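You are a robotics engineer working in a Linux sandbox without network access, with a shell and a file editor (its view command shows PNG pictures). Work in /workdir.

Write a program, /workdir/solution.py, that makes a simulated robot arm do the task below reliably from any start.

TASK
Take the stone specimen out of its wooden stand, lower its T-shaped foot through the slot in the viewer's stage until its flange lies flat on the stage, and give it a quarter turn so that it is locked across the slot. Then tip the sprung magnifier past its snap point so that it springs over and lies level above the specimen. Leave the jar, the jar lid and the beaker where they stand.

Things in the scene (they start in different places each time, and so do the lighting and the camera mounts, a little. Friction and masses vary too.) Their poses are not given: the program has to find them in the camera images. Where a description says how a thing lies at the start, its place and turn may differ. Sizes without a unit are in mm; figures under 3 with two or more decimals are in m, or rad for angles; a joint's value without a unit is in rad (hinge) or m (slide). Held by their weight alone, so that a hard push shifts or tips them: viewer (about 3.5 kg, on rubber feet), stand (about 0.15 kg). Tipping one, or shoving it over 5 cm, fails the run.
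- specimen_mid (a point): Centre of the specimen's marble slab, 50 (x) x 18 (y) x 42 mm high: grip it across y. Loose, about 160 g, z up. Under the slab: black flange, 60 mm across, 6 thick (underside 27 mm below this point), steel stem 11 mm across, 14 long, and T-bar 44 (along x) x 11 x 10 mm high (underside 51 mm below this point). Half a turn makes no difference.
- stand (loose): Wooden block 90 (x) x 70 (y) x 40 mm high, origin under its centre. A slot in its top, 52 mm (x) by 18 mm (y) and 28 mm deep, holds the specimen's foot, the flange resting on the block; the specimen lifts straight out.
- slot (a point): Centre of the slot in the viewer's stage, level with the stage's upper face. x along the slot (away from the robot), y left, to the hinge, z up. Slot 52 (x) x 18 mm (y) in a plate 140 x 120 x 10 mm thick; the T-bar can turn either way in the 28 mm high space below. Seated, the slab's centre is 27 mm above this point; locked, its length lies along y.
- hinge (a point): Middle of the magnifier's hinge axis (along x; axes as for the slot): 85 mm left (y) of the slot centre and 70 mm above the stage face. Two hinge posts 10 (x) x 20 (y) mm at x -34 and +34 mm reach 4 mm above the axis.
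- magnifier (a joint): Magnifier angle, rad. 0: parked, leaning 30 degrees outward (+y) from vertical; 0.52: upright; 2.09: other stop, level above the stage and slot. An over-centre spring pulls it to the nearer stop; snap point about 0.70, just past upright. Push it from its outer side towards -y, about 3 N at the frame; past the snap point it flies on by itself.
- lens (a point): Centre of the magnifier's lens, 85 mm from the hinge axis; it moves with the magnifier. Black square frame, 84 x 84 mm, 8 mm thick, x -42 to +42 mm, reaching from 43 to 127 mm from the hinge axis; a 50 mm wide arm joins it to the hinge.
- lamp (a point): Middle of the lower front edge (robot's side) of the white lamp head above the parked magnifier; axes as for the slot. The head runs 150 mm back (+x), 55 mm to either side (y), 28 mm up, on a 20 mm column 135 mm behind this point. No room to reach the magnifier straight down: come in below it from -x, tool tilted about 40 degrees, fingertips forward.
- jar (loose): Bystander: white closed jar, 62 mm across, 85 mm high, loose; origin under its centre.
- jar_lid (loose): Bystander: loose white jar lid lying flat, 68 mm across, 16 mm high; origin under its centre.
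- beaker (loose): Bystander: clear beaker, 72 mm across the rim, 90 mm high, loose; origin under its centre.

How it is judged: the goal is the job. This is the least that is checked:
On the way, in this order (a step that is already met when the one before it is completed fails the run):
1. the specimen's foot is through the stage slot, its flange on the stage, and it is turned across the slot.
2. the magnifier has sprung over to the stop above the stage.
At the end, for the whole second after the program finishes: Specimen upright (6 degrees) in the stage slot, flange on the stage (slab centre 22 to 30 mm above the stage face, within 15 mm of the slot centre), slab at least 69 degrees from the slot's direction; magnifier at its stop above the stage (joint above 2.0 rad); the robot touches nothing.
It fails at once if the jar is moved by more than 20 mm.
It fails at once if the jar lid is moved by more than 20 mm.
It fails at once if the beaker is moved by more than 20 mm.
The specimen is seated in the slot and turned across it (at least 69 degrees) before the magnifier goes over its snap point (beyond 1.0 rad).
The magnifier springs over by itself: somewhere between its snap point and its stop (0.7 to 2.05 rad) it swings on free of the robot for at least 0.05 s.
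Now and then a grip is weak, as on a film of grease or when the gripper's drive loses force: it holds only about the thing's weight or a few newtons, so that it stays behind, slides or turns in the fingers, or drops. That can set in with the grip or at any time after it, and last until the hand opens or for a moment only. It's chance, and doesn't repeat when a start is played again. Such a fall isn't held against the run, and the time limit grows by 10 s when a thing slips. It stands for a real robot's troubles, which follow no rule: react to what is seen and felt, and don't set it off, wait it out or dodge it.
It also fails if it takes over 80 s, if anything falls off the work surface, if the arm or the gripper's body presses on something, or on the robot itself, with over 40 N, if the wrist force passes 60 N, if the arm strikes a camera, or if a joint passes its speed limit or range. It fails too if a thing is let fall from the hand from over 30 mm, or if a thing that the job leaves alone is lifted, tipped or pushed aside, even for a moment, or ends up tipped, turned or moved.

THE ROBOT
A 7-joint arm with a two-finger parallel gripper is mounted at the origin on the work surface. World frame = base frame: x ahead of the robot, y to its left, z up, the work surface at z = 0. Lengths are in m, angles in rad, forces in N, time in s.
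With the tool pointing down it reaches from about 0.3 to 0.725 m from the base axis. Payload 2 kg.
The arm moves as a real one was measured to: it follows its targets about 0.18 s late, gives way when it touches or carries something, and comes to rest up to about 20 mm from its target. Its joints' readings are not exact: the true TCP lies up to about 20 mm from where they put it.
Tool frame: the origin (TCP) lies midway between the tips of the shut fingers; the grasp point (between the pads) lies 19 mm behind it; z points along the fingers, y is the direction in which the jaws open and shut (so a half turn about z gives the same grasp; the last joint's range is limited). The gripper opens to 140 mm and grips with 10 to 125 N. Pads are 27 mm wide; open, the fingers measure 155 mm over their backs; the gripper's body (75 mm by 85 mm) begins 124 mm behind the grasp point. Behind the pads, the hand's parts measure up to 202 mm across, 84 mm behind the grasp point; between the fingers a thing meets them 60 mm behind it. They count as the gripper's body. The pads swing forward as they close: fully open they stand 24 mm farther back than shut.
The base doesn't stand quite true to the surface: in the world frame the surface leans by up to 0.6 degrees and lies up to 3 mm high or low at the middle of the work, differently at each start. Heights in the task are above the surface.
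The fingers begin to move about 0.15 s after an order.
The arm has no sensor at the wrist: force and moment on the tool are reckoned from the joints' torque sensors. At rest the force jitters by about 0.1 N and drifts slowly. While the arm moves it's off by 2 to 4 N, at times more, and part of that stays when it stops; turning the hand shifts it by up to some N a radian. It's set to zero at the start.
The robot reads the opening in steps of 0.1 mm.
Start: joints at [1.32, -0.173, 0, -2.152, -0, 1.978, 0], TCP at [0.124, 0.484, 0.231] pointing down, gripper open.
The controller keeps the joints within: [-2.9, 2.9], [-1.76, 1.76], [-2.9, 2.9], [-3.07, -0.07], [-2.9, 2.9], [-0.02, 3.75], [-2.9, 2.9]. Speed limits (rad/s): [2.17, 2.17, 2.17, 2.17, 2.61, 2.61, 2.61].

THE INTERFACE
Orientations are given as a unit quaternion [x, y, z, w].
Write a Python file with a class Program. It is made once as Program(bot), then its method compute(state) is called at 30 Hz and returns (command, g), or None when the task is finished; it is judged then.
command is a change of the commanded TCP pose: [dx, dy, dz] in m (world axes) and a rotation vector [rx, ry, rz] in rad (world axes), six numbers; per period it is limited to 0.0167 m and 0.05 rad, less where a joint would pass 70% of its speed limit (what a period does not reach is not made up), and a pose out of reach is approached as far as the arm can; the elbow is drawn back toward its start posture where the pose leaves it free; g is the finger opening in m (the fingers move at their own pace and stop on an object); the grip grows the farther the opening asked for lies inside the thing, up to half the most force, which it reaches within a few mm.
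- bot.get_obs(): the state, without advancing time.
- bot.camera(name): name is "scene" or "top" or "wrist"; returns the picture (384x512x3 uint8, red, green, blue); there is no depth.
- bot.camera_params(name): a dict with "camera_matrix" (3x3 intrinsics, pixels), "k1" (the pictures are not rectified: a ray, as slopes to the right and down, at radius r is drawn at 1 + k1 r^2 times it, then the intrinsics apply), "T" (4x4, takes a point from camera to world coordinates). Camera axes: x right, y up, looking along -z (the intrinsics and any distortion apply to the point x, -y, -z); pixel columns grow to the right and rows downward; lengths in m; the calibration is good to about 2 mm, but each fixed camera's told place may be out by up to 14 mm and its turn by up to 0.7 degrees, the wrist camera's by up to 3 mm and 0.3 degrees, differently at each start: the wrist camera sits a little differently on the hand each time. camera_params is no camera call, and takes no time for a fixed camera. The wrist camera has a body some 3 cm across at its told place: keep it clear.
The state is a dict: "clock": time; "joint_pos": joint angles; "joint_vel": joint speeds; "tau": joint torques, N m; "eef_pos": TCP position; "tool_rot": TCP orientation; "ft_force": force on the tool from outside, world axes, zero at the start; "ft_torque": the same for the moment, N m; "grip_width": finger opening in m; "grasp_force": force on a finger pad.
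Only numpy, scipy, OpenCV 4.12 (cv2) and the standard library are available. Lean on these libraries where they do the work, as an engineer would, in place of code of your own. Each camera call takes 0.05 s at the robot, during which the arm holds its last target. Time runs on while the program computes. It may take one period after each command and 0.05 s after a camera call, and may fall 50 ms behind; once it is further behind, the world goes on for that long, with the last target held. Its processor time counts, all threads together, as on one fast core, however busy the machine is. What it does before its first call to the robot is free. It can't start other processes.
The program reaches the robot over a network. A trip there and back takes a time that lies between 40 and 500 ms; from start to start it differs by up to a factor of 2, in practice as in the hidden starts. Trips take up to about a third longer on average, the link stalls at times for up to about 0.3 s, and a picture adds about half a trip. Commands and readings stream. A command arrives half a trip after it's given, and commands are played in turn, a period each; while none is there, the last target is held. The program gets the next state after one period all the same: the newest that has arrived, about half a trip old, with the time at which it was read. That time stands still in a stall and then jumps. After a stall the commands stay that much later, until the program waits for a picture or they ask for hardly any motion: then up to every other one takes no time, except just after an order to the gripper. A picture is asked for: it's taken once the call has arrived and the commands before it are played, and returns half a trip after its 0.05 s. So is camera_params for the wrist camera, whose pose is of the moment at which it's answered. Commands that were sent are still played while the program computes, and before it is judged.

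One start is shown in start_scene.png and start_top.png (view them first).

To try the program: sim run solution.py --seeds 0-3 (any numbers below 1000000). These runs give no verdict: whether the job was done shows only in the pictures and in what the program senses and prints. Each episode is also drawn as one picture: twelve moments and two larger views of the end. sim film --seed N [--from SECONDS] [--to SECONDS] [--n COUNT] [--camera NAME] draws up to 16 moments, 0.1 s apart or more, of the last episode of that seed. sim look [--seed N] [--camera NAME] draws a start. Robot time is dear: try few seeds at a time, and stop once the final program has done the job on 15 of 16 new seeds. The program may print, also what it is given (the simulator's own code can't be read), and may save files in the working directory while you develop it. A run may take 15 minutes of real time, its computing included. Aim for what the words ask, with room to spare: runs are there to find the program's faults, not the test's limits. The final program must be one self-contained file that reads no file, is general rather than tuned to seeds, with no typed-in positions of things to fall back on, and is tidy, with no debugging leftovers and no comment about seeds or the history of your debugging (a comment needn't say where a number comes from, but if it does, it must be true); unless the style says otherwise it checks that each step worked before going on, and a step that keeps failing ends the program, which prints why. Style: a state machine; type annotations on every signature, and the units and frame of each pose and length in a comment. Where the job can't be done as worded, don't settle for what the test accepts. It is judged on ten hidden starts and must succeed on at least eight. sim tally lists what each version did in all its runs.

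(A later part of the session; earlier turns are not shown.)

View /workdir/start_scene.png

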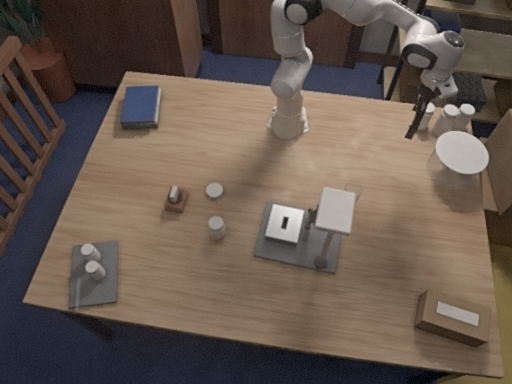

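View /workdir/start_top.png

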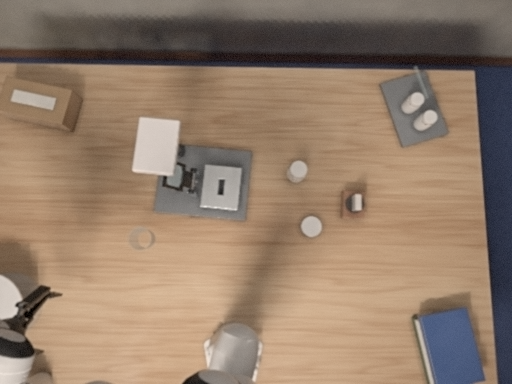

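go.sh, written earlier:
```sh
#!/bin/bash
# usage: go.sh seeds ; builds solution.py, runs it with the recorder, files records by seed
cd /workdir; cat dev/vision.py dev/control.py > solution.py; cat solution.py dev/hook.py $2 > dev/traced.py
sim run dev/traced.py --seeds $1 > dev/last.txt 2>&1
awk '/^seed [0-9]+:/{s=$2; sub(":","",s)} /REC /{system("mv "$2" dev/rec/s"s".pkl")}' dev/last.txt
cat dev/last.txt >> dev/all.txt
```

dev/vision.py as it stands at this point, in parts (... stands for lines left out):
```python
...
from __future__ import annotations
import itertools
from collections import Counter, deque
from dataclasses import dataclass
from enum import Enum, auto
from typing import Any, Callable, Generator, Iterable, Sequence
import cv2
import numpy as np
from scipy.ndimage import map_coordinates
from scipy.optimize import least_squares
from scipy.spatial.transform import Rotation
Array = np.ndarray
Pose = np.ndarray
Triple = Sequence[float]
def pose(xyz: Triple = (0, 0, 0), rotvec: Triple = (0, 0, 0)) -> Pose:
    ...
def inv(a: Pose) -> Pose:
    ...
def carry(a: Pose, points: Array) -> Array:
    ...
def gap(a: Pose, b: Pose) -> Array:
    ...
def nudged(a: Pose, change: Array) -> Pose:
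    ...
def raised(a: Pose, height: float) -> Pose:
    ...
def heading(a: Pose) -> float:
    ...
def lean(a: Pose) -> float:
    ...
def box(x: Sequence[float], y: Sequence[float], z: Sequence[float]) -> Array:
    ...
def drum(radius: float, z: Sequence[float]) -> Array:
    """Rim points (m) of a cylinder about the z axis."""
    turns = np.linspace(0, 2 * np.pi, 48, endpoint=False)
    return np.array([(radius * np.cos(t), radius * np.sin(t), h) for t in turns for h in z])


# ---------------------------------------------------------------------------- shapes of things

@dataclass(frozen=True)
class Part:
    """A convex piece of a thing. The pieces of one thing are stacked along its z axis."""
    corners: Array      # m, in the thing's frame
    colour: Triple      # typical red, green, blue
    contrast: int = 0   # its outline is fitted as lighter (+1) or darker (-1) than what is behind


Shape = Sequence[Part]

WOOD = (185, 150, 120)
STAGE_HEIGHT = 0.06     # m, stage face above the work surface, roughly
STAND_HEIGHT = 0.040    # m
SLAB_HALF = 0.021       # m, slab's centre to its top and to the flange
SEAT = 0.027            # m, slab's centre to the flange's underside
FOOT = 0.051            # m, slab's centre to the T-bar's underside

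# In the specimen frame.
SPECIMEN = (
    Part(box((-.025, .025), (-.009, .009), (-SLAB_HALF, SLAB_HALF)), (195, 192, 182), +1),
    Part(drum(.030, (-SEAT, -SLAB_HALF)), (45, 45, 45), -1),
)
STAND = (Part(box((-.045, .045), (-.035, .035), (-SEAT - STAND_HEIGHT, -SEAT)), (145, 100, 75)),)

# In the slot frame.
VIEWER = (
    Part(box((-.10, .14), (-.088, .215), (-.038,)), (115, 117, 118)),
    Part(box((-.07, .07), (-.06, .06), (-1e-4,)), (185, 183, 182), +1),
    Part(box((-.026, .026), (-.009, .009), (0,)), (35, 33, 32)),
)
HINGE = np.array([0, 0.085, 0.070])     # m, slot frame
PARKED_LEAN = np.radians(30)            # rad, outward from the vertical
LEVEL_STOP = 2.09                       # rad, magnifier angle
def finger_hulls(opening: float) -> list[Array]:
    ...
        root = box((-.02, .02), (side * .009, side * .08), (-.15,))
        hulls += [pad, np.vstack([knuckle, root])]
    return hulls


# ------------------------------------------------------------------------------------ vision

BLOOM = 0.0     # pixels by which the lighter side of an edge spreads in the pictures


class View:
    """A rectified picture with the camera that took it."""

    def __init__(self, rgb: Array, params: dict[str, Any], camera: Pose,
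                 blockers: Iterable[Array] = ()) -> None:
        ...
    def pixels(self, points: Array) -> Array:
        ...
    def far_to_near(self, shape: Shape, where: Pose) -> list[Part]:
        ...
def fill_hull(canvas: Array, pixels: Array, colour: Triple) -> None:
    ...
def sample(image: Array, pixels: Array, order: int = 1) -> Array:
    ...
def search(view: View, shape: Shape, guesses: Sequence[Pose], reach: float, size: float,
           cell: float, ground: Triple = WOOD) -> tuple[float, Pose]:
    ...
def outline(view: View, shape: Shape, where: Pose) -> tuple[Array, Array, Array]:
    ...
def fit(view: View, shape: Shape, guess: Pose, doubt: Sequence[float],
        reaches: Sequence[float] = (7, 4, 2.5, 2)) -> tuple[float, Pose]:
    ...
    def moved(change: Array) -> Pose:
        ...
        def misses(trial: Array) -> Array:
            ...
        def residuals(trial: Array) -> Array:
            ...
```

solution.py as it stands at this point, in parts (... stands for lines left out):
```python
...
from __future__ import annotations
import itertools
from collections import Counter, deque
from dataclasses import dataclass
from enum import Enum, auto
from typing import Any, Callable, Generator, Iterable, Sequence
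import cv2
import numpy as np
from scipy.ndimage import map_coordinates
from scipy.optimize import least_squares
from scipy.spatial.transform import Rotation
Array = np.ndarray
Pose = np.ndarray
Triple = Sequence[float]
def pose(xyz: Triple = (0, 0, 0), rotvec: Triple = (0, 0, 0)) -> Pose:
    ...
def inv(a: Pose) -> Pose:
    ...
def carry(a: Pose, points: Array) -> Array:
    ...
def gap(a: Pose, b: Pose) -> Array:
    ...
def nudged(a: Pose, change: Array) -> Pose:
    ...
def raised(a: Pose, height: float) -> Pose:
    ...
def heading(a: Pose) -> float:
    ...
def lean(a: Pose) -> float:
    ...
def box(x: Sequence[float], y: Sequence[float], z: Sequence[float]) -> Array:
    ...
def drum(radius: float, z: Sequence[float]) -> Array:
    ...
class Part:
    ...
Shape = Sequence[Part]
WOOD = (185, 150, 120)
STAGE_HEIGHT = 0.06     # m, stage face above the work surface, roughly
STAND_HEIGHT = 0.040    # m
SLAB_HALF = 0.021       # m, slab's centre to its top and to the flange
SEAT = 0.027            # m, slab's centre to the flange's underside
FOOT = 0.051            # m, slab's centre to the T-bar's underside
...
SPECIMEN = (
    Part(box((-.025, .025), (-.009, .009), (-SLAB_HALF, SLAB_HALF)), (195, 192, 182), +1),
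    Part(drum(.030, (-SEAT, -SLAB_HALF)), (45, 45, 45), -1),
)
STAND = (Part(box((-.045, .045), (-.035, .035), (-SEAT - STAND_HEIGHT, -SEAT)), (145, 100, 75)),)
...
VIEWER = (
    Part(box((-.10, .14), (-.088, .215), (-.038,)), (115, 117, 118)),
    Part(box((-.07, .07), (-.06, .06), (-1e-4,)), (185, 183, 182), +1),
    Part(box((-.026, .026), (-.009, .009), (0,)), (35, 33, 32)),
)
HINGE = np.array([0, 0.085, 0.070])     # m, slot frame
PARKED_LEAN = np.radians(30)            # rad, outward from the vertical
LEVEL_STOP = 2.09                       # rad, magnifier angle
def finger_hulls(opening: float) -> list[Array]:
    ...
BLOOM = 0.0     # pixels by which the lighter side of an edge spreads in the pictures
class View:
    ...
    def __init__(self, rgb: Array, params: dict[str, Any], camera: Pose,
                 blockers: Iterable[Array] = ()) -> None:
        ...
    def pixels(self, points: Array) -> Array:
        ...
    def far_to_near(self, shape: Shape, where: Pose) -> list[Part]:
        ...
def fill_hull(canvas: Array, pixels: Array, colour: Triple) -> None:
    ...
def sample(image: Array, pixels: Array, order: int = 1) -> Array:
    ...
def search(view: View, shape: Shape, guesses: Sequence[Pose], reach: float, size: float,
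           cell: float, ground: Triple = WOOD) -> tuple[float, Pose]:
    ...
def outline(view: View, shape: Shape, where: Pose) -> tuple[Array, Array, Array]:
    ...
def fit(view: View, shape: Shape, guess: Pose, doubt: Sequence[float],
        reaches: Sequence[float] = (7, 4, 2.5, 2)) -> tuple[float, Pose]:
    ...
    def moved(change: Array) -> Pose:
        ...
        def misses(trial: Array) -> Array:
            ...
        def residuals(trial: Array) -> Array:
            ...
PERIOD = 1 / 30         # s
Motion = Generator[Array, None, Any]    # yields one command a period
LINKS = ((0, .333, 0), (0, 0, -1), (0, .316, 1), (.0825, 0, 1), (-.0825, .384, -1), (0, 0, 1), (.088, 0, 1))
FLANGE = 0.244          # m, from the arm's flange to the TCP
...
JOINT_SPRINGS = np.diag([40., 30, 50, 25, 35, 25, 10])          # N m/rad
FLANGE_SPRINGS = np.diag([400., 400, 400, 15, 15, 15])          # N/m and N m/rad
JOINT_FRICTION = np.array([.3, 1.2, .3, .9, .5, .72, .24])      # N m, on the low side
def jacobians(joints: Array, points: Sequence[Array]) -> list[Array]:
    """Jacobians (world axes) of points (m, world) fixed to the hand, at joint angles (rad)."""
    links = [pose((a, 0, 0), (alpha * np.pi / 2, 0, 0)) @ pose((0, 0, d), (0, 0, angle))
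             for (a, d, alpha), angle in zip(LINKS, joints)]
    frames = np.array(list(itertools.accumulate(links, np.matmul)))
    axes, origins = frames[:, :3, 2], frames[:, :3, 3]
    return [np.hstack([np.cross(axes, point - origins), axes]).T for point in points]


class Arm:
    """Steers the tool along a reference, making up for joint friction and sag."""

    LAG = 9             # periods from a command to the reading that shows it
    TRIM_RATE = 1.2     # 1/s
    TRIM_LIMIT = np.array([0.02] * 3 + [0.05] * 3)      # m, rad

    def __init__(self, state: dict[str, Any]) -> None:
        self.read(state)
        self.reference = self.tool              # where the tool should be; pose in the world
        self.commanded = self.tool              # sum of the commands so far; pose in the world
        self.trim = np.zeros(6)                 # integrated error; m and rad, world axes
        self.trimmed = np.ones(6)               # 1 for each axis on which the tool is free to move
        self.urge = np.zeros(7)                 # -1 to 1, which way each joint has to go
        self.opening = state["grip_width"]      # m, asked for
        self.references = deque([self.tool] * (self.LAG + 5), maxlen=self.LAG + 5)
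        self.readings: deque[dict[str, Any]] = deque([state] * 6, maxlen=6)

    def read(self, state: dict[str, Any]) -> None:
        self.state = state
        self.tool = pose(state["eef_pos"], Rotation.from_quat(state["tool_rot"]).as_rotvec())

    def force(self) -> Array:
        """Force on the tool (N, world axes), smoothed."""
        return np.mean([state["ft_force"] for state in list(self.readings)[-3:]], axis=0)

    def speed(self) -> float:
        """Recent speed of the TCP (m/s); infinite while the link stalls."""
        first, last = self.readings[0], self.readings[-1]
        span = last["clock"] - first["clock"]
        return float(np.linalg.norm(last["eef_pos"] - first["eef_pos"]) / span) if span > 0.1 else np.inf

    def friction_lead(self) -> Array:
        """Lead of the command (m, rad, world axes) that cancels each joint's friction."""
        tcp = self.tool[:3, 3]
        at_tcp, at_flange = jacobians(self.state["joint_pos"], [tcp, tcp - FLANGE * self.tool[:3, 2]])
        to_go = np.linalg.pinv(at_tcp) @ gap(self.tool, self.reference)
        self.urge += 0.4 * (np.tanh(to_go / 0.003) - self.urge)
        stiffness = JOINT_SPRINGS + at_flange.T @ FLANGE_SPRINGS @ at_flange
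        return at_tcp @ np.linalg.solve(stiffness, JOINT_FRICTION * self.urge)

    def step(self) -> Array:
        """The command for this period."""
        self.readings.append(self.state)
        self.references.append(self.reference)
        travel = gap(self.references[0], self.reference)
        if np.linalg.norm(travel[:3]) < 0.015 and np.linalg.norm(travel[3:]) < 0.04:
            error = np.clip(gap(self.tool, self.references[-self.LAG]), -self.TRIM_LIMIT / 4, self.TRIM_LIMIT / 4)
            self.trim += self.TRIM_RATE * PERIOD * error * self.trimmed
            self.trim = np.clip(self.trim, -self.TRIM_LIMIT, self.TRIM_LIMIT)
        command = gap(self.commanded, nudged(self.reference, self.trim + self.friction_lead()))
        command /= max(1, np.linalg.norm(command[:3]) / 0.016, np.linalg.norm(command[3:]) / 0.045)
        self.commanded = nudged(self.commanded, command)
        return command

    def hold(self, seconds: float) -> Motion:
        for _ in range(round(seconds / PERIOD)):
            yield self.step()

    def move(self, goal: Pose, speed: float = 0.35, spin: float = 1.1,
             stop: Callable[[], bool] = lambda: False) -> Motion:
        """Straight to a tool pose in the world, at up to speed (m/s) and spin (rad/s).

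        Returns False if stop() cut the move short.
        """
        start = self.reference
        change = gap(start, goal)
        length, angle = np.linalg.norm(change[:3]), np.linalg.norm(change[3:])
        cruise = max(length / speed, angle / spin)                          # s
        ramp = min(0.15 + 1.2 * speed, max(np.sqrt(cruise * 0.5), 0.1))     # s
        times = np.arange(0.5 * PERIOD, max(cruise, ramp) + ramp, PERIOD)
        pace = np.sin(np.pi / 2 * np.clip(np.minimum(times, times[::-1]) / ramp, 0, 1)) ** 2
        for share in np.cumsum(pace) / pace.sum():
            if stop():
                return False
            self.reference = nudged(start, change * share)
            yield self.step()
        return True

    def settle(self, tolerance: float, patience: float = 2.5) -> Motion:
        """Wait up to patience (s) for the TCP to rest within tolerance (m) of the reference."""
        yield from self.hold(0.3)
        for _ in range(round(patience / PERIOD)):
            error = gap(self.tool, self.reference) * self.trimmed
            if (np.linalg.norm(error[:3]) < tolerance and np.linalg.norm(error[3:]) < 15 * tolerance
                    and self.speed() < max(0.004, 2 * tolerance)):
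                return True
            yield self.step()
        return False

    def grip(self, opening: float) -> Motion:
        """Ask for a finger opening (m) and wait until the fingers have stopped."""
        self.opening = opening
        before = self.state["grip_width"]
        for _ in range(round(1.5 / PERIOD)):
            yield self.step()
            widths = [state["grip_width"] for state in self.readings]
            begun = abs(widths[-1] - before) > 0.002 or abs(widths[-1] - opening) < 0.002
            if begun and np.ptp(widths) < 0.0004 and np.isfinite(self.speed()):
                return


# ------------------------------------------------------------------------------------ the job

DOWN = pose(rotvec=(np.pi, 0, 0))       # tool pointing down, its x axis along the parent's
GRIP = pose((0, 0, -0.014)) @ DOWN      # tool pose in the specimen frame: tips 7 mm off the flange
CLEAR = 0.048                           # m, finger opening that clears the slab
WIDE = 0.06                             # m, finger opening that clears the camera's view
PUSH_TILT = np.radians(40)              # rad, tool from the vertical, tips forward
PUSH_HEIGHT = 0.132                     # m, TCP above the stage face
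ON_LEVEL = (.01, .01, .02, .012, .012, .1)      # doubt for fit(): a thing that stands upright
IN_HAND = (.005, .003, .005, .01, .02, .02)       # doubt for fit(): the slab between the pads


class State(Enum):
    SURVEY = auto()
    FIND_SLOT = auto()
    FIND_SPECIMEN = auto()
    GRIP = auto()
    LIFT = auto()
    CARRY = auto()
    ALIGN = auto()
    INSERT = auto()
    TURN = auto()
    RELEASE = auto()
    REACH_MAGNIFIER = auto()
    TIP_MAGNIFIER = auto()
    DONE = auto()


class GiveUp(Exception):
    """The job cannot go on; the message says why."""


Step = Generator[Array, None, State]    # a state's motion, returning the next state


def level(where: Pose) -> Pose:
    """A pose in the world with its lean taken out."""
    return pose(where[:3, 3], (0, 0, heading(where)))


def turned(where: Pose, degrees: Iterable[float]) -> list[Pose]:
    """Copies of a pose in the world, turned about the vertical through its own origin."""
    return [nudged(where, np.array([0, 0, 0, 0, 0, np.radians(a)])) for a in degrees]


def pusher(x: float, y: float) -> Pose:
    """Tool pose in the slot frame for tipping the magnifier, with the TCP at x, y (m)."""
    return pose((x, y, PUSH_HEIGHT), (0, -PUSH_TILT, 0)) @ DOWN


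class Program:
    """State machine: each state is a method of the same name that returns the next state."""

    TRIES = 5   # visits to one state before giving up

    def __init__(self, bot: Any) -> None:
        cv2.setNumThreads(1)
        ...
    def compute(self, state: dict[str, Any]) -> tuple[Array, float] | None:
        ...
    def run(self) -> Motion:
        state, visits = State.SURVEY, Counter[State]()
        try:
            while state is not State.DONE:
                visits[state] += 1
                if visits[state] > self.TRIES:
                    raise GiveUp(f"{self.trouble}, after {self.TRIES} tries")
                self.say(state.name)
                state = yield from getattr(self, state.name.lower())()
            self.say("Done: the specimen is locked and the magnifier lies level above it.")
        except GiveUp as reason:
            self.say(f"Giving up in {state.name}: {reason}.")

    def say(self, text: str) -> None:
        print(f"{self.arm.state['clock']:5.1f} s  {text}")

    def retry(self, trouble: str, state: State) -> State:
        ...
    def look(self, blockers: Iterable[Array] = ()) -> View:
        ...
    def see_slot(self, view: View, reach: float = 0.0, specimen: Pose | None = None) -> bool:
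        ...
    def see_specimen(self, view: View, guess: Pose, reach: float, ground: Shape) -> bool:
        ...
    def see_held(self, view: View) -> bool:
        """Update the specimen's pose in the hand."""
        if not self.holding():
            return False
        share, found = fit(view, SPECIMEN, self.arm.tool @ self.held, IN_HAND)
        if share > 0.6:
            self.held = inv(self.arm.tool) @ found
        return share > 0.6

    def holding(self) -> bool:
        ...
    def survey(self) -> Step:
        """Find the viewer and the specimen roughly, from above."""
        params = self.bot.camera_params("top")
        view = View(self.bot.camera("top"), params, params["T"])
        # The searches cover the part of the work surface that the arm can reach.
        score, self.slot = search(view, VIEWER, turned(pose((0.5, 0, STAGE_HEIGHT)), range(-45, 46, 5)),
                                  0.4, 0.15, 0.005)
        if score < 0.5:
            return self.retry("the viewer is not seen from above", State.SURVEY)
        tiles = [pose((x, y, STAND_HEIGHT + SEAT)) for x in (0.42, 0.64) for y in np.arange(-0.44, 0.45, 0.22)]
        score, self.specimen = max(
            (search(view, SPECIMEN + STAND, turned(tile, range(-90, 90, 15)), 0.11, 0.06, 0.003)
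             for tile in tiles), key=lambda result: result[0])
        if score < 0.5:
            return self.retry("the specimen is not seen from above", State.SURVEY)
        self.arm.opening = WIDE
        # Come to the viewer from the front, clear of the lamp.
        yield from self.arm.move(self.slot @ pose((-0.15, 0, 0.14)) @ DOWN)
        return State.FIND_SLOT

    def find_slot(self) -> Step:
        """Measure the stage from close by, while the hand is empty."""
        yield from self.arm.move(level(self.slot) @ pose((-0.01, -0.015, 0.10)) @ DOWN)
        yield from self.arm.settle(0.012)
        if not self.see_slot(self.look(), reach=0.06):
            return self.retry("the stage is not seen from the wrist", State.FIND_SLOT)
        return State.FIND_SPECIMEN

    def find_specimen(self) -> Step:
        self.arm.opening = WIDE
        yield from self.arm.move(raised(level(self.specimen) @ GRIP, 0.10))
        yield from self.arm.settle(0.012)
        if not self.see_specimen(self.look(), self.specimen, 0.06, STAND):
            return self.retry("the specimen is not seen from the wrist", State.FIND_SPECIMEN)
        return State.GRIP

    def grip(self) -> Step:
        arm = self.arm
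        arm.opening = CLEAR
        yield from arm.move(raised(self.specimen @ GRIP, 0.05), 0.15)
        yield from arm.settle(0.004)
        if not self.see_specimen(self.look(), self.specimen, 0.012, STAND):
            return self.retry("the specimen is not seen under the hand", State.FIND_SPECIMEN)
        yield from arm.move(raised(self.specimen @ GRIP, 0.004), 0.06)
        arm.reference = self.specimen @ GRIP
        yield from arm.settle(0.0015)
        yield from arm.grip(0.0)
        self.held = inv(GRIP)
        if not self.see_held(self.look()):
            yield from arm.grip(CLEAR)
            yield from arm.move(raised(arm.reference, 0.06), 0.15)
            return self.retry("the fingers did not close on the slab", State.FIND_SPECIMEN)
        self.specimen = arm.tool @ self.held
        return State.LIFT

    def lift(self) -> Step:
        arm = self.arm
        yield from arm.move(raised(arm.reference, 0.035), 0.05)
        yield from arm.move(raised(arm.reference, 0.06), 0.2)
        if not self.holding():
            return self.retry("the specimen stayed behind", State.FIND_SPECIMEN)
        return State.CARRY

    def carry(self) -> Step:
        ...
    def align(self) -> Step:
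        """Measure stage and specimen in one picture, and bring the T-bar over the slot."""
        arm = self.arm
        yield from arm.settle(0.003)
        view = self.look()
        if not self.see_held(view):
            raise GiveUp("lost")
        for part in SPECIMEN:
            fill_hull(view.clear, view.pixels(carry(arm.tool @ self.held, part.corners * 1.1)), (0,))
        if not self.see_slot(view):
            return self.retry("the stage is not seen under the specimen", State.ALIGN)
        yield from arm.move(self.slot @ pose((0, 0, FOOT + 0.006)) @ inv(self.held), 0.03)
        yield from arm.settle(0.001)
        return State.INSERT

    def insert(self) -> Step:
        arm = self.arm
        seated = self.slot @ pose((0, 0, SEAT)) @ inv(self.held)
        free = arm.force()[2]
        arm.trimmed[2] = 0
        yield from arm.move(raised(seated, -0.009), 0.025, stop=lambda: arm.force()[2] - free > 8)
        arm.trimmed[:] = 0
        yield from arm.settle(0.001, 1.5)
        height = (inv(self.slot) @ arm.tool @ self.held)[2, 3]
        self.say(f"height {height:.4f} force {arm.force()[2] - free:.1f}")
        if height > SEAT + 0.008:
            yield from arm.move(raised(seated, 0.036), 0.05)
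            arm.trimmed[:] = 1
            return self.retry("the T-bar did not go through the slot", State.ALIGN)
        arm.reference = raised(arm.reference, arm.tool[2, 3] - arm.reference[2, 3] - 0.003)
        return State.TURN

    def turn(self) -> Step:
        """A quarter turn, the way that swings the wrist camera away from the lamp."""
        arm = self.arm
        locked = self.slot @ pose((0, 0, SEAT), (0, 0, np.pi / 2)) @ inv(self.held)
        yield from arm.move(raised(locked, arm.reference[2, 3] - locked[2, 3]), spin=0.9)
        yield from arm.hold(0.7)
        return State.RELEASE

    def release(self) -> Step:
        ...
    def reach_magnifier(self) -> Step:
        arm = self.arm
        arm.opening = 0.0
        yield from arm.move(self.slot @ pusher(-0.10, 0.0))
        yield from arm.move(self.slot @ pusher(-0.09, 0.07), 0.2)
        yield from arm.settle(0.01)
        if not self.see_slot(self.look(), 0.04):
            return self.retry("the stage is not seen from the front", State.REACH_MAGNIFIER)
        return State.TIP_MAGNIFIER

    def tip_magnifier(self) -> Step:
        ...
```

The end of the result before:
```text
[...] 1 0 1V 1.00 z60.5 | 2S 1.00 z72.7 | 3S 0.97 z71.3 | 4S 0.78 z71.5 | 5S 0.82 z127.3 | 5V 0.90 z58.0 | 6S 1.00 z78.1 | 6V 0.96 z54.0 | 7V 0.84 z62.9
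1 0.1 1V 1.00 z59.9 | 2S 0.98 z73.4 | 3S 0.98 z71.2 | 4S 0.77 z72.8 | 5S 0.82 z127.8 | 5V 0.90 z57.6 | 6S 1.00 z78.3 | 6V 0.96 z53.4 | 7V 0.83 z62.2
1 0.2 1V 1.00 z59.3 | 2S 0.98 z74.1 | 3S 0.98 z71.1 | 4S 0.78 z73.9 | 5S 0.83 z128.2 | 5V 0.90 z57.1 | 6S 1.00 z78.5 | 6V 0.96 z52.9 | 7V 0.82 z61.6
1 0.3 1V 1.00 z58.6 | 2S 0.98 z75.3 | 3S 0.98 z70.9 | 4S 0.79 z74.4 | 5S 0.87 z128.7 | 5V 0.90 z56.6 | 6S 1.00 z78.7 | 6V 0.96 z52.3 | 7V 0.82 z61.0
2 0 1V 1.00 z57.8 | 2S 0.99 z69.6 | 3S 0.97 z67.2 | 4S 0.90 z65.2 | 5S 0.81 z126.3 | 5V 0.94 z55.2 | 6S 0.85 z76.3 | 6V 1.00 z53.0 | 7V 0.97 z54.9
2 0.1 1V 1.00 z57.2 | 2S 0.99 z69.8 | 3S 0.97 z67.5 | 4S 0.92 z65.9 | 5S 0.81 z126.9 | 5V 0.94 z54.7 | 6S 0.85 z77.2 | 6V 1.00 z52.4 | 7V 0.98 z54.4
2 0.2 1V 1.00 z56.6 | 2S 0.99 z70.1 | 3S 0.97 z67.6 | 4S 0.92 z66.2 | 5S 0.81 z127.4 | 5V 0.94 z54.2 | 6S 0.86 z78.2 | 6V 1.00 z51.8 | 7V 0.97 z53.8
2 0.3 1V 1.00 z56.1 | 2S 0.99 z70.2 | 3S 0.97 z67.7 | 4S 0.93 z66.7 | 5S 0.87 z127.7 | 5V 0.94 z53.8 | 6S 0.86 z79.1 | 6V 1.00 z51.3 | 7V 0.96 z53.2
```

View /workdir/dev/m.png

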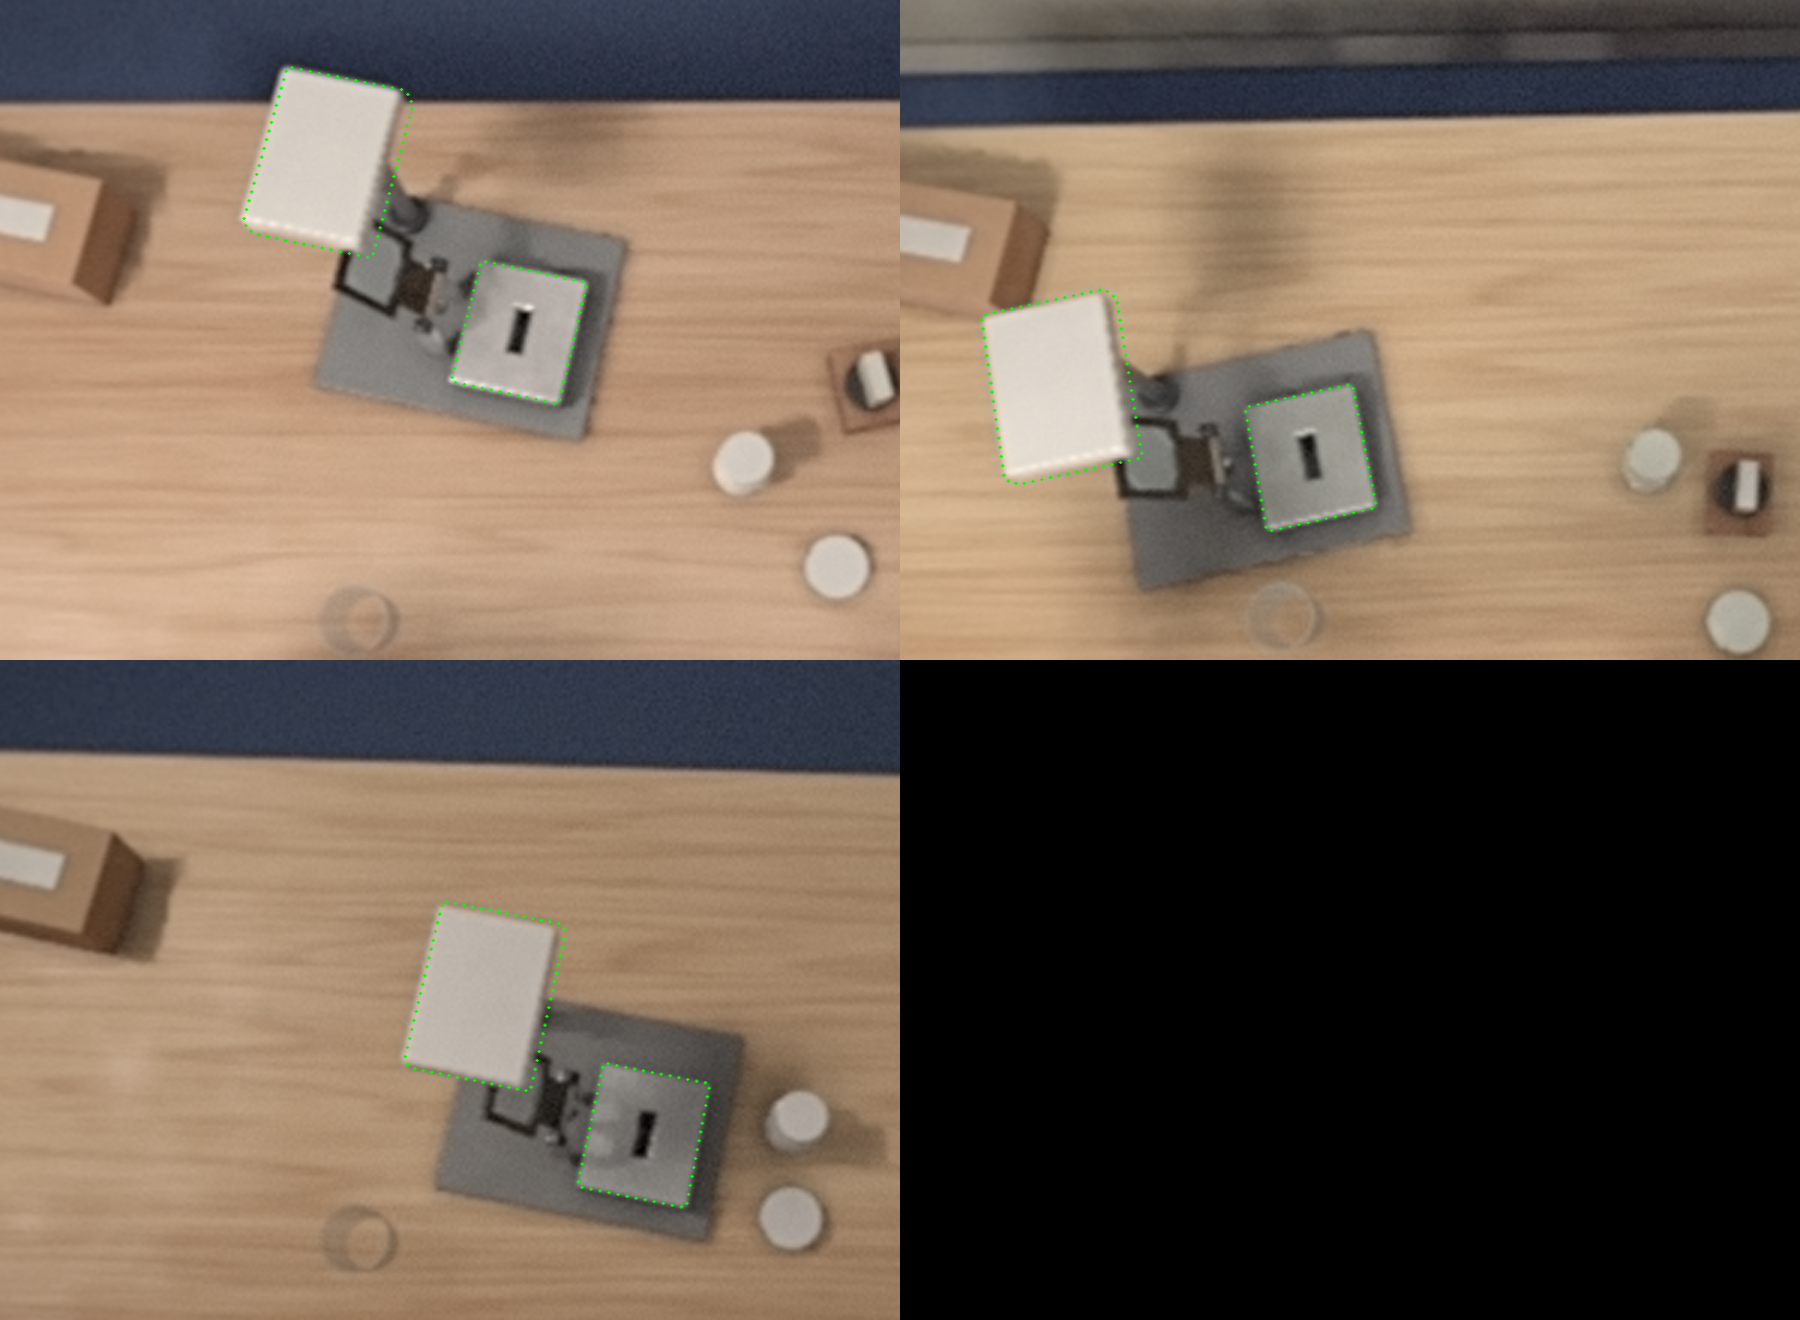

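```bash
cd /workdir; sed -i 's/^BLOOM = 0.0 /BLOOM = 0.3 /; s/(185, 183, 182), +1/(165, 163, 162), +1/' dev/vision.py; python3 - <<'E'
s=open('dev/control.py').read()
a=s.index("# ------------------------------------------------------------------------------------ the job")
open('dev/motion.py','w').write(s[:a])
E
cat > dev/job.py <<'E'
# ------------------------------------------------------------------------------------ the job

DOWN = pose(rotvec=(np.pi, 0, 0))       # tool pointing down, its x axis along the parent's
HALF_TURN = pose(rotvec=(0, 0, np.pi))
GRIP = pose((0, 0, -0.014)) @ DOWN      # tool pose in the specimen frame: tips 7 mm off the flange
CLEAR = 0.048                           # m, finger opening that clears the slab
WIDE = 0.06                             # m, finger opening that clears the camera's view
# Tipping the magnifier; TCP coordinates in m, slot frame.
PUSH_HEIGHT = 0.132                     # z: against the side bar of the magnifier's frame
STAND_OFF, PUSH_DEPTH = -0.088, -0.026  # x: in front of the frame, and overlapping it
PUSH_FROM, PUSH_TO = 0.175, 0.066       # y: outside the parked frame, and well past the snap point
# Doubts for fit(); m and rad.
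ON_LEVEL = (.01, .01, .02, .012, .012, .1)      # a thing that stands upright
IN_HAND = (.005, .003, .008, .01, .02, .02)     # the slab between the pads
SWIVELLED = (.002, .002, .008, .01, .3, .02)    # the slab between the pads, free to have turned
GOOD_FIT = 0.6                                  # least share of an outline that must lie on edges


class State(Enum):
    SURVEY = auto()
    FIND_SLOT = auto()
    FIND_SPECIMEN = auto()
    GRIP = auto()
    LIFT = auto()
    CARRY = auto()
    ALIGN = auto()
    INSERT = auto()
    TURN = auto()
    RELEASE = auto()
    SEARCH = auto()
    FACE_MAGNIFIER = auto()
    TIP_MAGNIFIER = auto()
    DONE = auto()


class GiveUp(Exception):
    """The job cannot go on; the message says why."""


Step = Generator[Array, None, State]    # a state's motion, returning the next state


def level(where: Pose) -> Pose:
    """A pose in the world with its lean taken out."""
    return pose(where[:3, 3], (0, 0, heading(where)))


def turned(where: Pose, degrees: Iterable[float]) -> list[Pose]:
    """Copies of a pose in the world, turned about the vertical through its own origin."""
    return [nudged(where, np.array([0, 0, 0, 0, 0, np.radians(a)])) for a in degrees]


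def magnifier_darkness(view: View, slot: Pose, angle: float) -> float:
    """Share of the magnifier's frame that looks black if it stands at angle (rad); slot: pose in the world."""
    along = np.linspace(-0.038, 0.038, 20)[:, None]     # m, along the middle of a bar
    bars = np.vstack([along * ((1, 0, 0), (0, 0, 1))[i] + side * np.array(((0, 0, 1), (1, 0, 0))[i])
                      for i in (0, 1) for side in (-0.038, 0.038)])
    lens = slot @ pose(HINGE, (angle - PARKED_LEAN, 0, 0)) @ pose((0, 0, 0.085))
    pixels = view.pixels(carry(lens, bars))
    seen = pixels[sample(view.clear, pixels, 0) > 0]
    darkest = cv2.erode(view.smooth[..., 0], np.ones((5, 5), np.uint8))
    return float(np.mean(sample(darkest, seen) < 0.55 * np.median(view.smooth[:150, :, 0]))) if len(seen) > 15 else 0.0


class Program:
    """State machine: each state is a method of the same name that returns the next state."""

    TRIES = 5   # visits to one state before giving up

    def __init__(self, bot: Any) -> None:
        cv2.setNumThreads(1)
        self.bot = bot
        self.wrist = bot.camera_params("wrist")
        self.arm = Arm(bot.get_obs())
        self.mount = inv(self.arm.tool) @ self.wrist["T"]   # wrist camera's pose in the tool frame
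        self.slot = np.eye(4)           # pose in the world
        self.specimen = np.eye(4)       # pose in the world, where it last stood
        self.held = inv(GRIP)           # specimen's pose in the tool frame
        self.trouble = "no progress"    # why a step was last repeated
        self.machine = self.run()

    def compute(self, state: dict[str, Any]) -> tuple[Array, float] | None:
        self.arm.read(state)
        command = next(self.machine, None)
        return None if command is None else (command, self.arm.opening)

    def run(self) -> Motion:
        state, visits = State.SURVEY, Counter[State]()
        try:
            while state is not State.DONE:
                visits[state] += 1
                if visits[state] > self.TRIES:
                    raise GiveUp(f"{self.trouble}, after {self.TRIES} tries")
                self.say(state.name)
                state = yield from getattr(self, state.name.lower())()
            self.say("Done: the specimen is locked and the magnifier lies level above it.")
        except GiveUp as reason:
            self.say(f"Giving up in {state.name}: {reason}.")

    def say(self, text: str) -> None:
        print(f"{self.arm.state['clock']:5.1f} s  {text}")

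    def retry(self, trouble: str, state: State) -> State:
        self.trouble = trouble
        self.say(f"  {trouble}")
        return state

    # ---- looking and feeling

    def look(self) -> View:
        rgb = self.bot.camera("wrist")
        self.arm.read(self.bot.get_obs())
        hand = [carry(self.arm.tool, hull) for hull in finger_hulls(self.arm.state["grip_width"])]
        return View(rgb, self.wrist, self.arm.tool @ self.mount, hand)

    def see_slot(self, view: View, reach: float = 0.0) -> bool:
        """Update the slot's pose, which may be out by reach (m)."""
        guess = level(self.slot)
        if reach:
            _, guess = search(view, VIEWER, turned(guess, range(-6, 7, 3)), reach, 0.1, 0.002)
        share, found = fit(view, VIEWER, guess, ON_LEVEL)
        if share > GOOD_FIT:
            self.slot = found
        return share > GOOD_FIT

    def see_specimen(self, view: View, reach: float) -> bool:
        """Update the pose of the upright specimen, which may be out by reach (m)."""
        _, guess = search(view, SPECIMEN + STAND, turned(level(self.specimen), range(-24, 25, 6)),
                          reach, 0.05, 0.0015)
        share, found = fit(view, SPECIMEN, guess, ON_LEVEL)
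        if share > GOOD_FIT:
            self.specimen = found
        return share > GOOD_FIT

    def see_held(self, view: View, may_have_turned: bool = True) -> bool:
        """Update the specimen's pose in the hand."""
        if self.dropped():
            return False
        expected = self.arm.tool @ self.held
        share, found = fit(view, SPECIMEN, expected, IN_HAND)
        if may_have_turned and (share < GOOD_FIT or abs((inv(expected) @ found)[0, 3]) > 0.003):
            share, found = max((fit(view, SPECIMEN, expected @ pose((0, 0, -slide), (0, swivel, 0)), SWIVELLED)
                                for slide in (0, 0.015) for swivel in (0, -0.25, 0.25)),
                               key=lambda result: result[0])
        if share > GOOD_FIT:
            self.held = inv(self.arm.tool) @ found
        return share > GOOD_FIT

    def dropped(self) -> bool:
        """Whether the closed fingers have met, with no slab between them."""
        return self.arm.state["grip_width"] < 0.012

    def seated(self, specimen: Pose) -> bool:
        """Whether the specimen (pose in the world) has its foot in the slot and its flange down."""
        in_slot = inv(self.slot) @ specimen
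        return np.hypot(*in_slot[:2, 3]) < 0.024 and in_slot[2, 3] < SEAT + 0.008 and lean(in_slot) < 0.15

    def placing(self, height: float, turn: float = 0.0) -> Pose:
        """Tool pose in the world that holds the slab's centre height (m) over the slot, turned by turn (rad)."""
        return self.slot @ pose((0, 0, height), (0, 0, turn)) @ inv(self.held)

    def pushing(self, x: float, y: float) -> Pose:
        """Tool pose in the world for work under the lamp, with the TCP at x, y (m, slot frame).

        The tips point forward by 40 degrees, less near the base, where the elbow would fold shut.
        """
        tcp = self.slot @ pose((x, y, PUSH_HEIGHT))
        tilt = np.interp(np.hypot(*tcp[:2, 3]), (0.40, 0.46, 0.58), np.radians((14, 25, 40)))
        return tcp @ pose(rotvec=(0, -tilt, 0)) @ DOWN

    def let_go(self) -> Motion:
        """Open without straining against the specimen, and rise clear of it."""
        arm = self.arm
        arm.trimmed[:] = 0
        arm.reference = arm.tool
        yield from arm.grip(WIDE if self.seated(self.specimen) else CLEAR)
        yield from arm.move(raised(arm.reference, 0.075), 0.15)
        arm.trimmed[:] = 1

    # ---- states

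    def survey(self) -> Step:
        """Find the viewer and the specimen roughly, from above."""
        params = self.bot.camera_params("top")
        view = View(self.bot.camera("top"), params, params["T"])
        # The searches cover the part of the work surface that the arm can reach.
        score, self.slot = search(view, VIEWER, turned(pose((0.5, 0, STAGE_HEIGHT)), range(-45, 46, 5)),
                                  0.35, 0.15, 0.005)
        if score < 0.4:
            return self.retry("the viewer is not seen from above", State.SURVEY)
        tiles = [pose((x, y, STAND_HEIGHT + SEAT)) for x in (0.38, 0.62) for y in np.arange(-0.48, 0.25, 0.24)]
        score, self.specimen = max(
            (search(view, SPECIMEN + STAND, turned(tile, range(-90, 90, 15)), 0.12, 0.06, 0.003)
             for tile in tiles), key=lambda result: result[0])
        if score < 0.5:
            return self.retry("the specimen is not seen from above", State.SURVEY)
        self.arm.opening = WIDE
        # Come to the viewer from the front, clear of the lamp.
        yield from self.arm.move(self.slot @ pose((-0.15, -0.01, 0.14)) @ DOWN)
        return State.FIND_SLOT

    def find_slot(self) -> Step:
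        """Measure the stage from close by, while the hand is empty."""
        yield from self.arm.move(level(self.slot) @ pose((-0.02, -0.02, 0.10)) @ DOWN)
        yield from self.arm.settle(0.012)
        if not self.see_slot(self.look(), reach=0.06):
            return self.retry("the stage is not seen from the wrist", State.FIND_SLOT)
        return State.FIND_SPECIMEN

    def find_specimen(self) -> Step:
        self.arm.opening = WIDE
        yield from self.arm.move(raised(level(self.specimen) @ GRIP, 0.10))
        yield from self.arm.settle(0.012)
        if not self.see_specimen(self.look(), 0.06):
            return self.retry("the specimen is not seen from the wrist", State.SEARCH)
        return State.GRIP

    def grip(self) -> Step:
        arm = self.arm
        arm.opening = CLEAR
        yield from arm.move(raised(self.specimen @ GRIP, 0.05), 0.15)
        yield from arm.settle(0.004)
        if not self.see_specimen(self.look(), 0.012):
            return self.retry("the specimen is not seen under the hand", State.FIND_SPECIMEN)
        yield from arm.move(self.specimen @ GRIP, 0.05)
        yield from arm.settle(0.002)
        arm.trimmed[:] = 0
        yield from arm.grip(0.0)
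        self.held = inv(GRIP)
        if arm.state["grip_width"] > 0.023 or not self.see_held(self.look(), may_have_turned=False):
            yield from self.let_go()
            return self.retry("the fingers did not close on the slab", State.FIND_SPECIMEN)
        self.specimen = arm.tool @ self.held
        return State.TURN if self.seated(self.specimen) else State.LIFT

    def lift(self) -> Step:
        """Lift the specimen, checking that it comes along before its foot leaves the stand."""
        arm = self.arm
        start, gripped = arm.reference, self.held
        yield from arm.move(raised(start, 0.021), 0.05)
        yield from arm.hold(0.45)
        if not self.see_held(self.look()) or self.held[2, 3] - gripped[2, 3] > 0.007:
            yield from arm.move(start, 0.05)
            yield from arm.hold(0.3)
            yield from self.let_go()
            return self.retry("the specimen slid in the fingers", State.GRIP)
        yield from arm.move(raised(start, 0.095), 0.1, stop=self.dropped)
        arm.trimmed[:] = 1
        if self.dropped():
            return self.retry("the specimen stayed behind", State.FIND_SPECIMEN)
        return State.CARRY

    def carry(self) -> Step:
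        arm = self.arm
        above = self.placing(FOOT + 0.014)
        yield from arm.move(raised(above, max(0.0, arm.reference[2, 3] - above[2, 3])), 0.3, stop=self.dropped)
        if self.dropped():
            return self.retry("the specimen was dropped", State.SEARCH)
        yield from arm.move(raised(above, 0.01), 0.08)
        return State.ALIGN

    def align(self) -> Step:
        """Measure stage and specimen in one picture, and bring the T-bar over the slot."""
        arm = self.arm
        yield from arm.settle(0.005)
        view = self.look()
        if self.dropped():
            return self.retry("the specimen was dropped", State.SEARCH)
        if not self.see_held(view):
            return self.retry("the specimen is not seen in the hand", State.ALIGN)
        for part in SPECIMEN:
            fill_hull(view.clear, view.pixels(carry(arm.tool @ self.held, part.corners * 1.1)), (0,))
        if not self.see_slot(view):
            return self.retry("the stage is not seen under the specimen", State.ALIGN)
        yield from arm.move(self.placing(FOOT + 0.007), 0.04)
        yield from arm.settle(0.0015)
        return State.INSERT

    def insert(self) -> Step:
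        """Lower the foot through the slot until the flange rests on the stage."""
        arm = self.arm
        free = arm.force()[2]
        arm.trimmed[2] = 0
        yield from arm.move(self.placing(SEAT - 0.008), 0.03, stop=lambda: arm.force()[2] - free > 8)
        arm.trimmed[:] = 0
        yield from arm.settle(0.001, 1.5)
        if self.dropped():
            return self.retry("the specimen was dropped", State.SEARCH)
        self.specimen = arm.tool @ self.held
        if not self.seated(self.specimen):
            yield from arm.move(self.placing(FOOT + 0.016), 0.05)
            arm.trimmed[:] = 1
            return self.retry("the T-bar did not go through the slot", State.ALIGN)
        return State.TURN

    def turn(self) -> Step:
        """A quarter turn, the way that swings the wrist camera away from the lamp."""
        arm = self.arm
        locked = self.placing(SEAT, np.pi / 2)
        # Aiming 3 mm low keeps the flange lightly on the stage.
        locked[2, 3] = arm.reference[2, 3] = arm.tool[2, 3] - 0.003
        yield from arm.move(locked, 0.05, spin=0.9)
        yield from arm.hold(0.7)
        self.specimen = arm.tool @ self.held
        return State.RELEASE

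    def release(self) -> Step:
        """Let go, and check that the specimen stays seated across the slot."""
        yield from self.let_go()
        yield from self.arm.settle(0.01)
        view = self.look()
        if not (self.see_slot(view, 0.02) and self.see_specimen(view, 0.02) and self.seated(self.specimen)):
            return self.retry("the specimen is not seen seated in the slot", State.SEARCH)
        in_slot = inv(self.slot) @ self.specimen
        offset, turn = np.hypot(*in_slot[:2, 3]), np.degrees(heading(in_slot))
        self.say(f"  turned {turn:.0f} degrees, {offset * 1e3:.0f} mm off centre, {in_slot[2, 3] * 1e3:.0f} mm up")
        if abs(turn - 90) > 10 or offset > 0.009:
            return self.retry("the specimen is not squarely across the slot", State.GRIP)
        return State.FACE_MAGNIFIER

    def search(self) -> Step:
        yield from self.arm.move(raised(self.arm.reference, 0.05))
        self.arm.opening = WIDE
        yield from self.arm.hold(1.0)
        self.look()
        raise GiveUp("lost")

    def face_magnifier(self) -> Step:
        """Tilt the hand in front of the stage and measure it again: the arm's errors differ here."""
        yield from self.arm.move(self.pushing(STAND_OFF, 0.0))
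        yield from self.arm.settle(0.01)
        if not self.see_slot(self.look(), 0.04):
            return self.retry("the stage is not seen from the front", State.FACE_MAGNIFIER)
        return State.TIP_MAGNIFIER

    def tip_magnifier(self) -> Step:
        """Reach round behind the magnifier with shut fingers and sweep it past its snap point."""
        arm = self.arm
        arm.opening = 0.0
        yield from arm.move(self.pushing(STAND_OFF, PUSH_FROM), 0.2)
        yield from arm.hold(0.2)
        yield from arm.move(self.pushing(PUSH_DEPTH, PUSH_FROM), 0.12)
        yield from arm.settle(0.006, 1.5)
        free = arm.force()
        arm.trimmed[:] = 0
        yield from arm.move(self.pushing(PUSH_DEPTH, PUSH_TO), 0.06,
                            stop=lambda: np.linalg.norm(arm.force() - free) > 18)
        yield from arm.hold(0.6)
        yield from arm.move(self.pushing(STAND_OFF, (inv(self.slot) @ arm.reference)[1, 3]), 0.15)
        arm.trimmed[:] = 1
        arm.opening = WIDE
        yield from arm.move(self.pushing(STAND_OFF, 0.0), 0.15)
        yield from arm.settle(0.01)
        darkness = magnifier_darkness(self.look(), self.slot, LEVEL_STOP)
        self.say(f"dark {darkness:.2f}")
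        if darkness < 0.7:
            return self.retry("the magnifier is not level above the stage", State.FACE_MAGNIFIER)
        return State.DONE
E
rm dev/control.py; sed -i 's#dev/control.py#dev/motion.py dev/job.py#' dev/go.sh
cat > dev/sum.py <<'E'
import sys,pickle,numpy as np
np.set_printoptions(precision=2,suppress=True,linewidth=220,floatmode='fixed')
for s in sys.argv[1:]:
    r=pickle.load(open(f'dev/rec/s{s}.pkl','rb'));L=r['log'];q=np.array([l[0]['joint_pos'] for l in L])
    t=np.array([l[0]['clock'] for l in L]);gf=np.array([l[0]['grasp_force'] for l in L]);S=dict((b,a) for a,b in r['say'][::-1])
    m=(t>S.get('LIFT',0))&(t<S.get('RELEASE',99))
    ss=[x[2] for x in r['search'] if x[0]==0]
    print(s,'T%.0f'%t[-1],'slot',r['fits'][0][4][:2,3],'q2 %.2f q4 %.2f q6 %.2f'%(q[:,1].min(),q[:,3].min(),q[:,5].max()),'gf %.0f'%gf[m].min(),'top %.2f %.2f'%(ss[0],max(ss[1:])),'fits',' '.join('%s%d'%(f[1],f[3]*100) for f in r['fits']))
E
dev/go.sh 2-7; grep -v -e REC -e drawn dev/last.txt | awk '/^seed|peaks/{printf "\n%s",$0;next}{gsub(/  +/," ");printf "%s;",$0}'; echo; python3 dev/sum.py {2..7}
```

```text

seed 2: ran (41.12 s, 0.33 s of it while the program computed)
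  peaks (forces smoothed over 0.04 s; joint_speed as a share of its limit): {'wrist_N': 6.29, 'joint_speed': 0.47} printed:; 0.2 s SURVEY; 2.9 s FIND_SLOT; 4.5 s FIND_SPECIMEN; 7.3 s GRIP; 12.7 s LIFT; 15.0 s CARRY; 17.5 s ALIGN; 21.1 s INSERT; 23.0 s TURN; 25.7 s RELEASE; 28.3 s turned 88 degrees, 5 mm off centre, 28 mm up; 28.3 s FACE_MAGNIFIER; 31.4 s TIP_MAGNIFIER; 39.3 s dark 1.00; 39.3 s Done: the specimen is locked and the magnifier lies level above it.;
seed 3: ran (37.08 s, 0.32 s of it while the program computed)
  peaks (forces smoothed over 0.04 s; joint_speed as a share of its limit): {'wrist_N': 4.3, 'joint_speed': 0.59} printed:; 0.0 s SURVEY; 2.5 s FIND_SLOT; 4.1 s FIND_SPECIMEN; 6.6 s GRIP; 10.7 s LIFT; 13.0 s CARRY; 15.5 s ALIGN; 18.4 s INSERT; 20.2 s TURN; 22.9 s RELEASE; 25.0 s turned 90 degrees, 3 mm off centre, 27 mm up; 25.0 s FACE_MAGNIFIER; 27.8 s TIP_MAGNIFIER; 35.4 s dark 1.00; 35.4 s Done: the specimen is locked and the magnifier lies level above it.;
seed 4: ran (39.93 s, 0.38 s of it while the program computed)
  peaks (forces smoothed over 0.04 s; joint_speed as a share of its limit): {'wrist_N': 6.41, 'joint_speed': 0.54} printed:; 0.1 s SURVEY; 2.8 s FIND_SLOT; 4.7 s FIND_SPECIMEN; 7.3 s GRIP; 12.3 s LIFT; 14.7 s CARRY; 17.3 s ALIGN; 20.2 s INSERT; 22.0 s TURN; 24.7 s RELEASE; 27.0 s turned 90 degrees, 4 mm off centre, 26 mm up; 27.0 s FACE_MAGNIFIER; 30.0 s TIP_MAGNIFIER; 38.1 s dark 1.00; 38.1 s Done: the specimen is locked and the magnifier lies level above it.;
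seed 5: ran (40.1 s, 0.32 s of it while the program computed)
  peaks (forces smoothed over 0.04 s; joint_speed as a share of its limit): {'wrist_N': 5.99, 'joint_speed': 0.46} printed:; 0.1 s SURVEY; 2.7 s FIND_SLOT; 4.5 s FIND_SPECIMEN; 6.6 s GRIP; 11.8 s LIFT; 14.2 s CARRY; 16.5 s ALIGN; 20.1 s INSERT; 22.0 s TURN; 24.7 s RELEASE; 27.1 s turned 89 degrees, 1 mm off centre, 27 mm up; 27.1 s FACE_MAGNIFIER; 30.2 s TIP_MAGNIFIER; 38.2 s dark 1.00; 38.2 s Done: the specimen is locked and the magnifier lies level above it.;
seed 6: ran (38.38 s, 0.3 s of it while the program computed)
  peaks (forces smoothed over 0.04 s; joint_speed as a share of its limit): {'wrist_N': 5.62, 'joint_speed': 0.45} printed:; 0.1 s SURVEY; 2.6 s FIND_SLOT; 4.5 s FIND_SPECIMEN; 6.5 s GRIP; 10.8 s LIFT; 13.1 s CARRY; 15.1 s ALIGN; 19.2 s INSERT; 21.2 s TURN; 23.8 s RELEASE; 26.2 s turned 90 degrees, 1 mm off centre, 26 mm up; 26.2 s FACE_MAGNIFIER; 28.8 s TIP_MAGNIFIER; 36.7 s dark 1.00; 36.7 s Done: the specimen is locked and the magnifier lies level above it.;
seed 7: ran (73.01 s, 0.36 s of it while the program computed)
  peaks (forces smoothed over 0.04 s; joint_speed as a share of its limit): {'wrist_N': 5.16, 'joint_speed': 0.71} printed:; 0.0 s SURVEY; 2.6 s FIND_SLOT; 4.4 s FIND_SPECIMEN; 7.0 s GRIP; 12.1 s LIFT; 14.4 s CARRY; 17.1 s ALIGN; 20.0 s INSERT; 21.8 s TURN; 24.4 s RELEASE; 26.8 s turned 89 degrees, 2 mm off centre, 26 mm up; 26.8 s FACE_MAGNIFIER; 29.7 s TIP_MAGNIFIER; 37.3 s dark 0.47; 37.3 s the magnifier is not level above the stage; 37.3 s FACE_MAGNIFIER; 38.0 s TIP_MAGNIFIER; 46.0 s dark 0.58; 46.0 s the magnifier is not level above the stage; 46.0 s FACE_MAGNIFIER; 46.7 s TIP_MAGNIFIER; 54.4 s dark 0.52; 54.4 s the magnifier is not level above the stage; 54.4 s FACE_MAGNIFIER; 55.2 s TIP_MAGNIFIER; 63.0 s dark 0.56; 63.0 s the magnifier is not level above the stage; 63.0 s FACE_MAGNIFIER; 63.8 s TIP_MAGNIFIER; 71.2 s dark 0.48; 71.2 s the magnifier is not level above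 the stage; 71.2 s Giving up in FACE_MAGNIFIER: the magnifier is not level above the stage, after 5 tries.;6 run;
2 T39 slot [ 0.51 -0.06] q2 -0.81 q4 -2.85 q6 2.86 gf 62 top 0.59 0.80 fits V100 S100 S98 S90 S84 S90 V100 V100 S80 V100
3 T35 slot [0.63 0.13] q2 -0.45 q4 -2.80 q6 3.11 gf 25 top 0.62 0.82 fits V97 S96 S97 S90 S86 S90 V94 V92 S88 V100
4 T38 slot [ 0.62 -0.01] q2 -0.57 q4 -2.82 q6 3.04 gf 62 top 0.78 0.75 fits V100 S92 S96 S97 S86 S93 V100 V100 S93 V91
5 T38 slot [0.52 0.09] q2 -0.69 q4 -2.84 q6 2.87 gf 63 top 0.74 0.80 fits V98 S98 S87 S89 S74 S92 V97 V99 S94 V91
6 T36 slot [0.54 0.03] q2 -0.70 q4 -2.85 q6 2.94 gf 64 top 0.81 0.83 fits V100 S97 S95 S93 S86 S90 V100 V100 S100 V100
7 T71 slot [0.66 0.09] q2 -0.43 q4 -2.75 q6 3.13 gf 62 top 0.61 0.78 fits V100 S89 S88 S85 S75 S97 V100 V100 S100 V100 V89 V86 V78 V97
```

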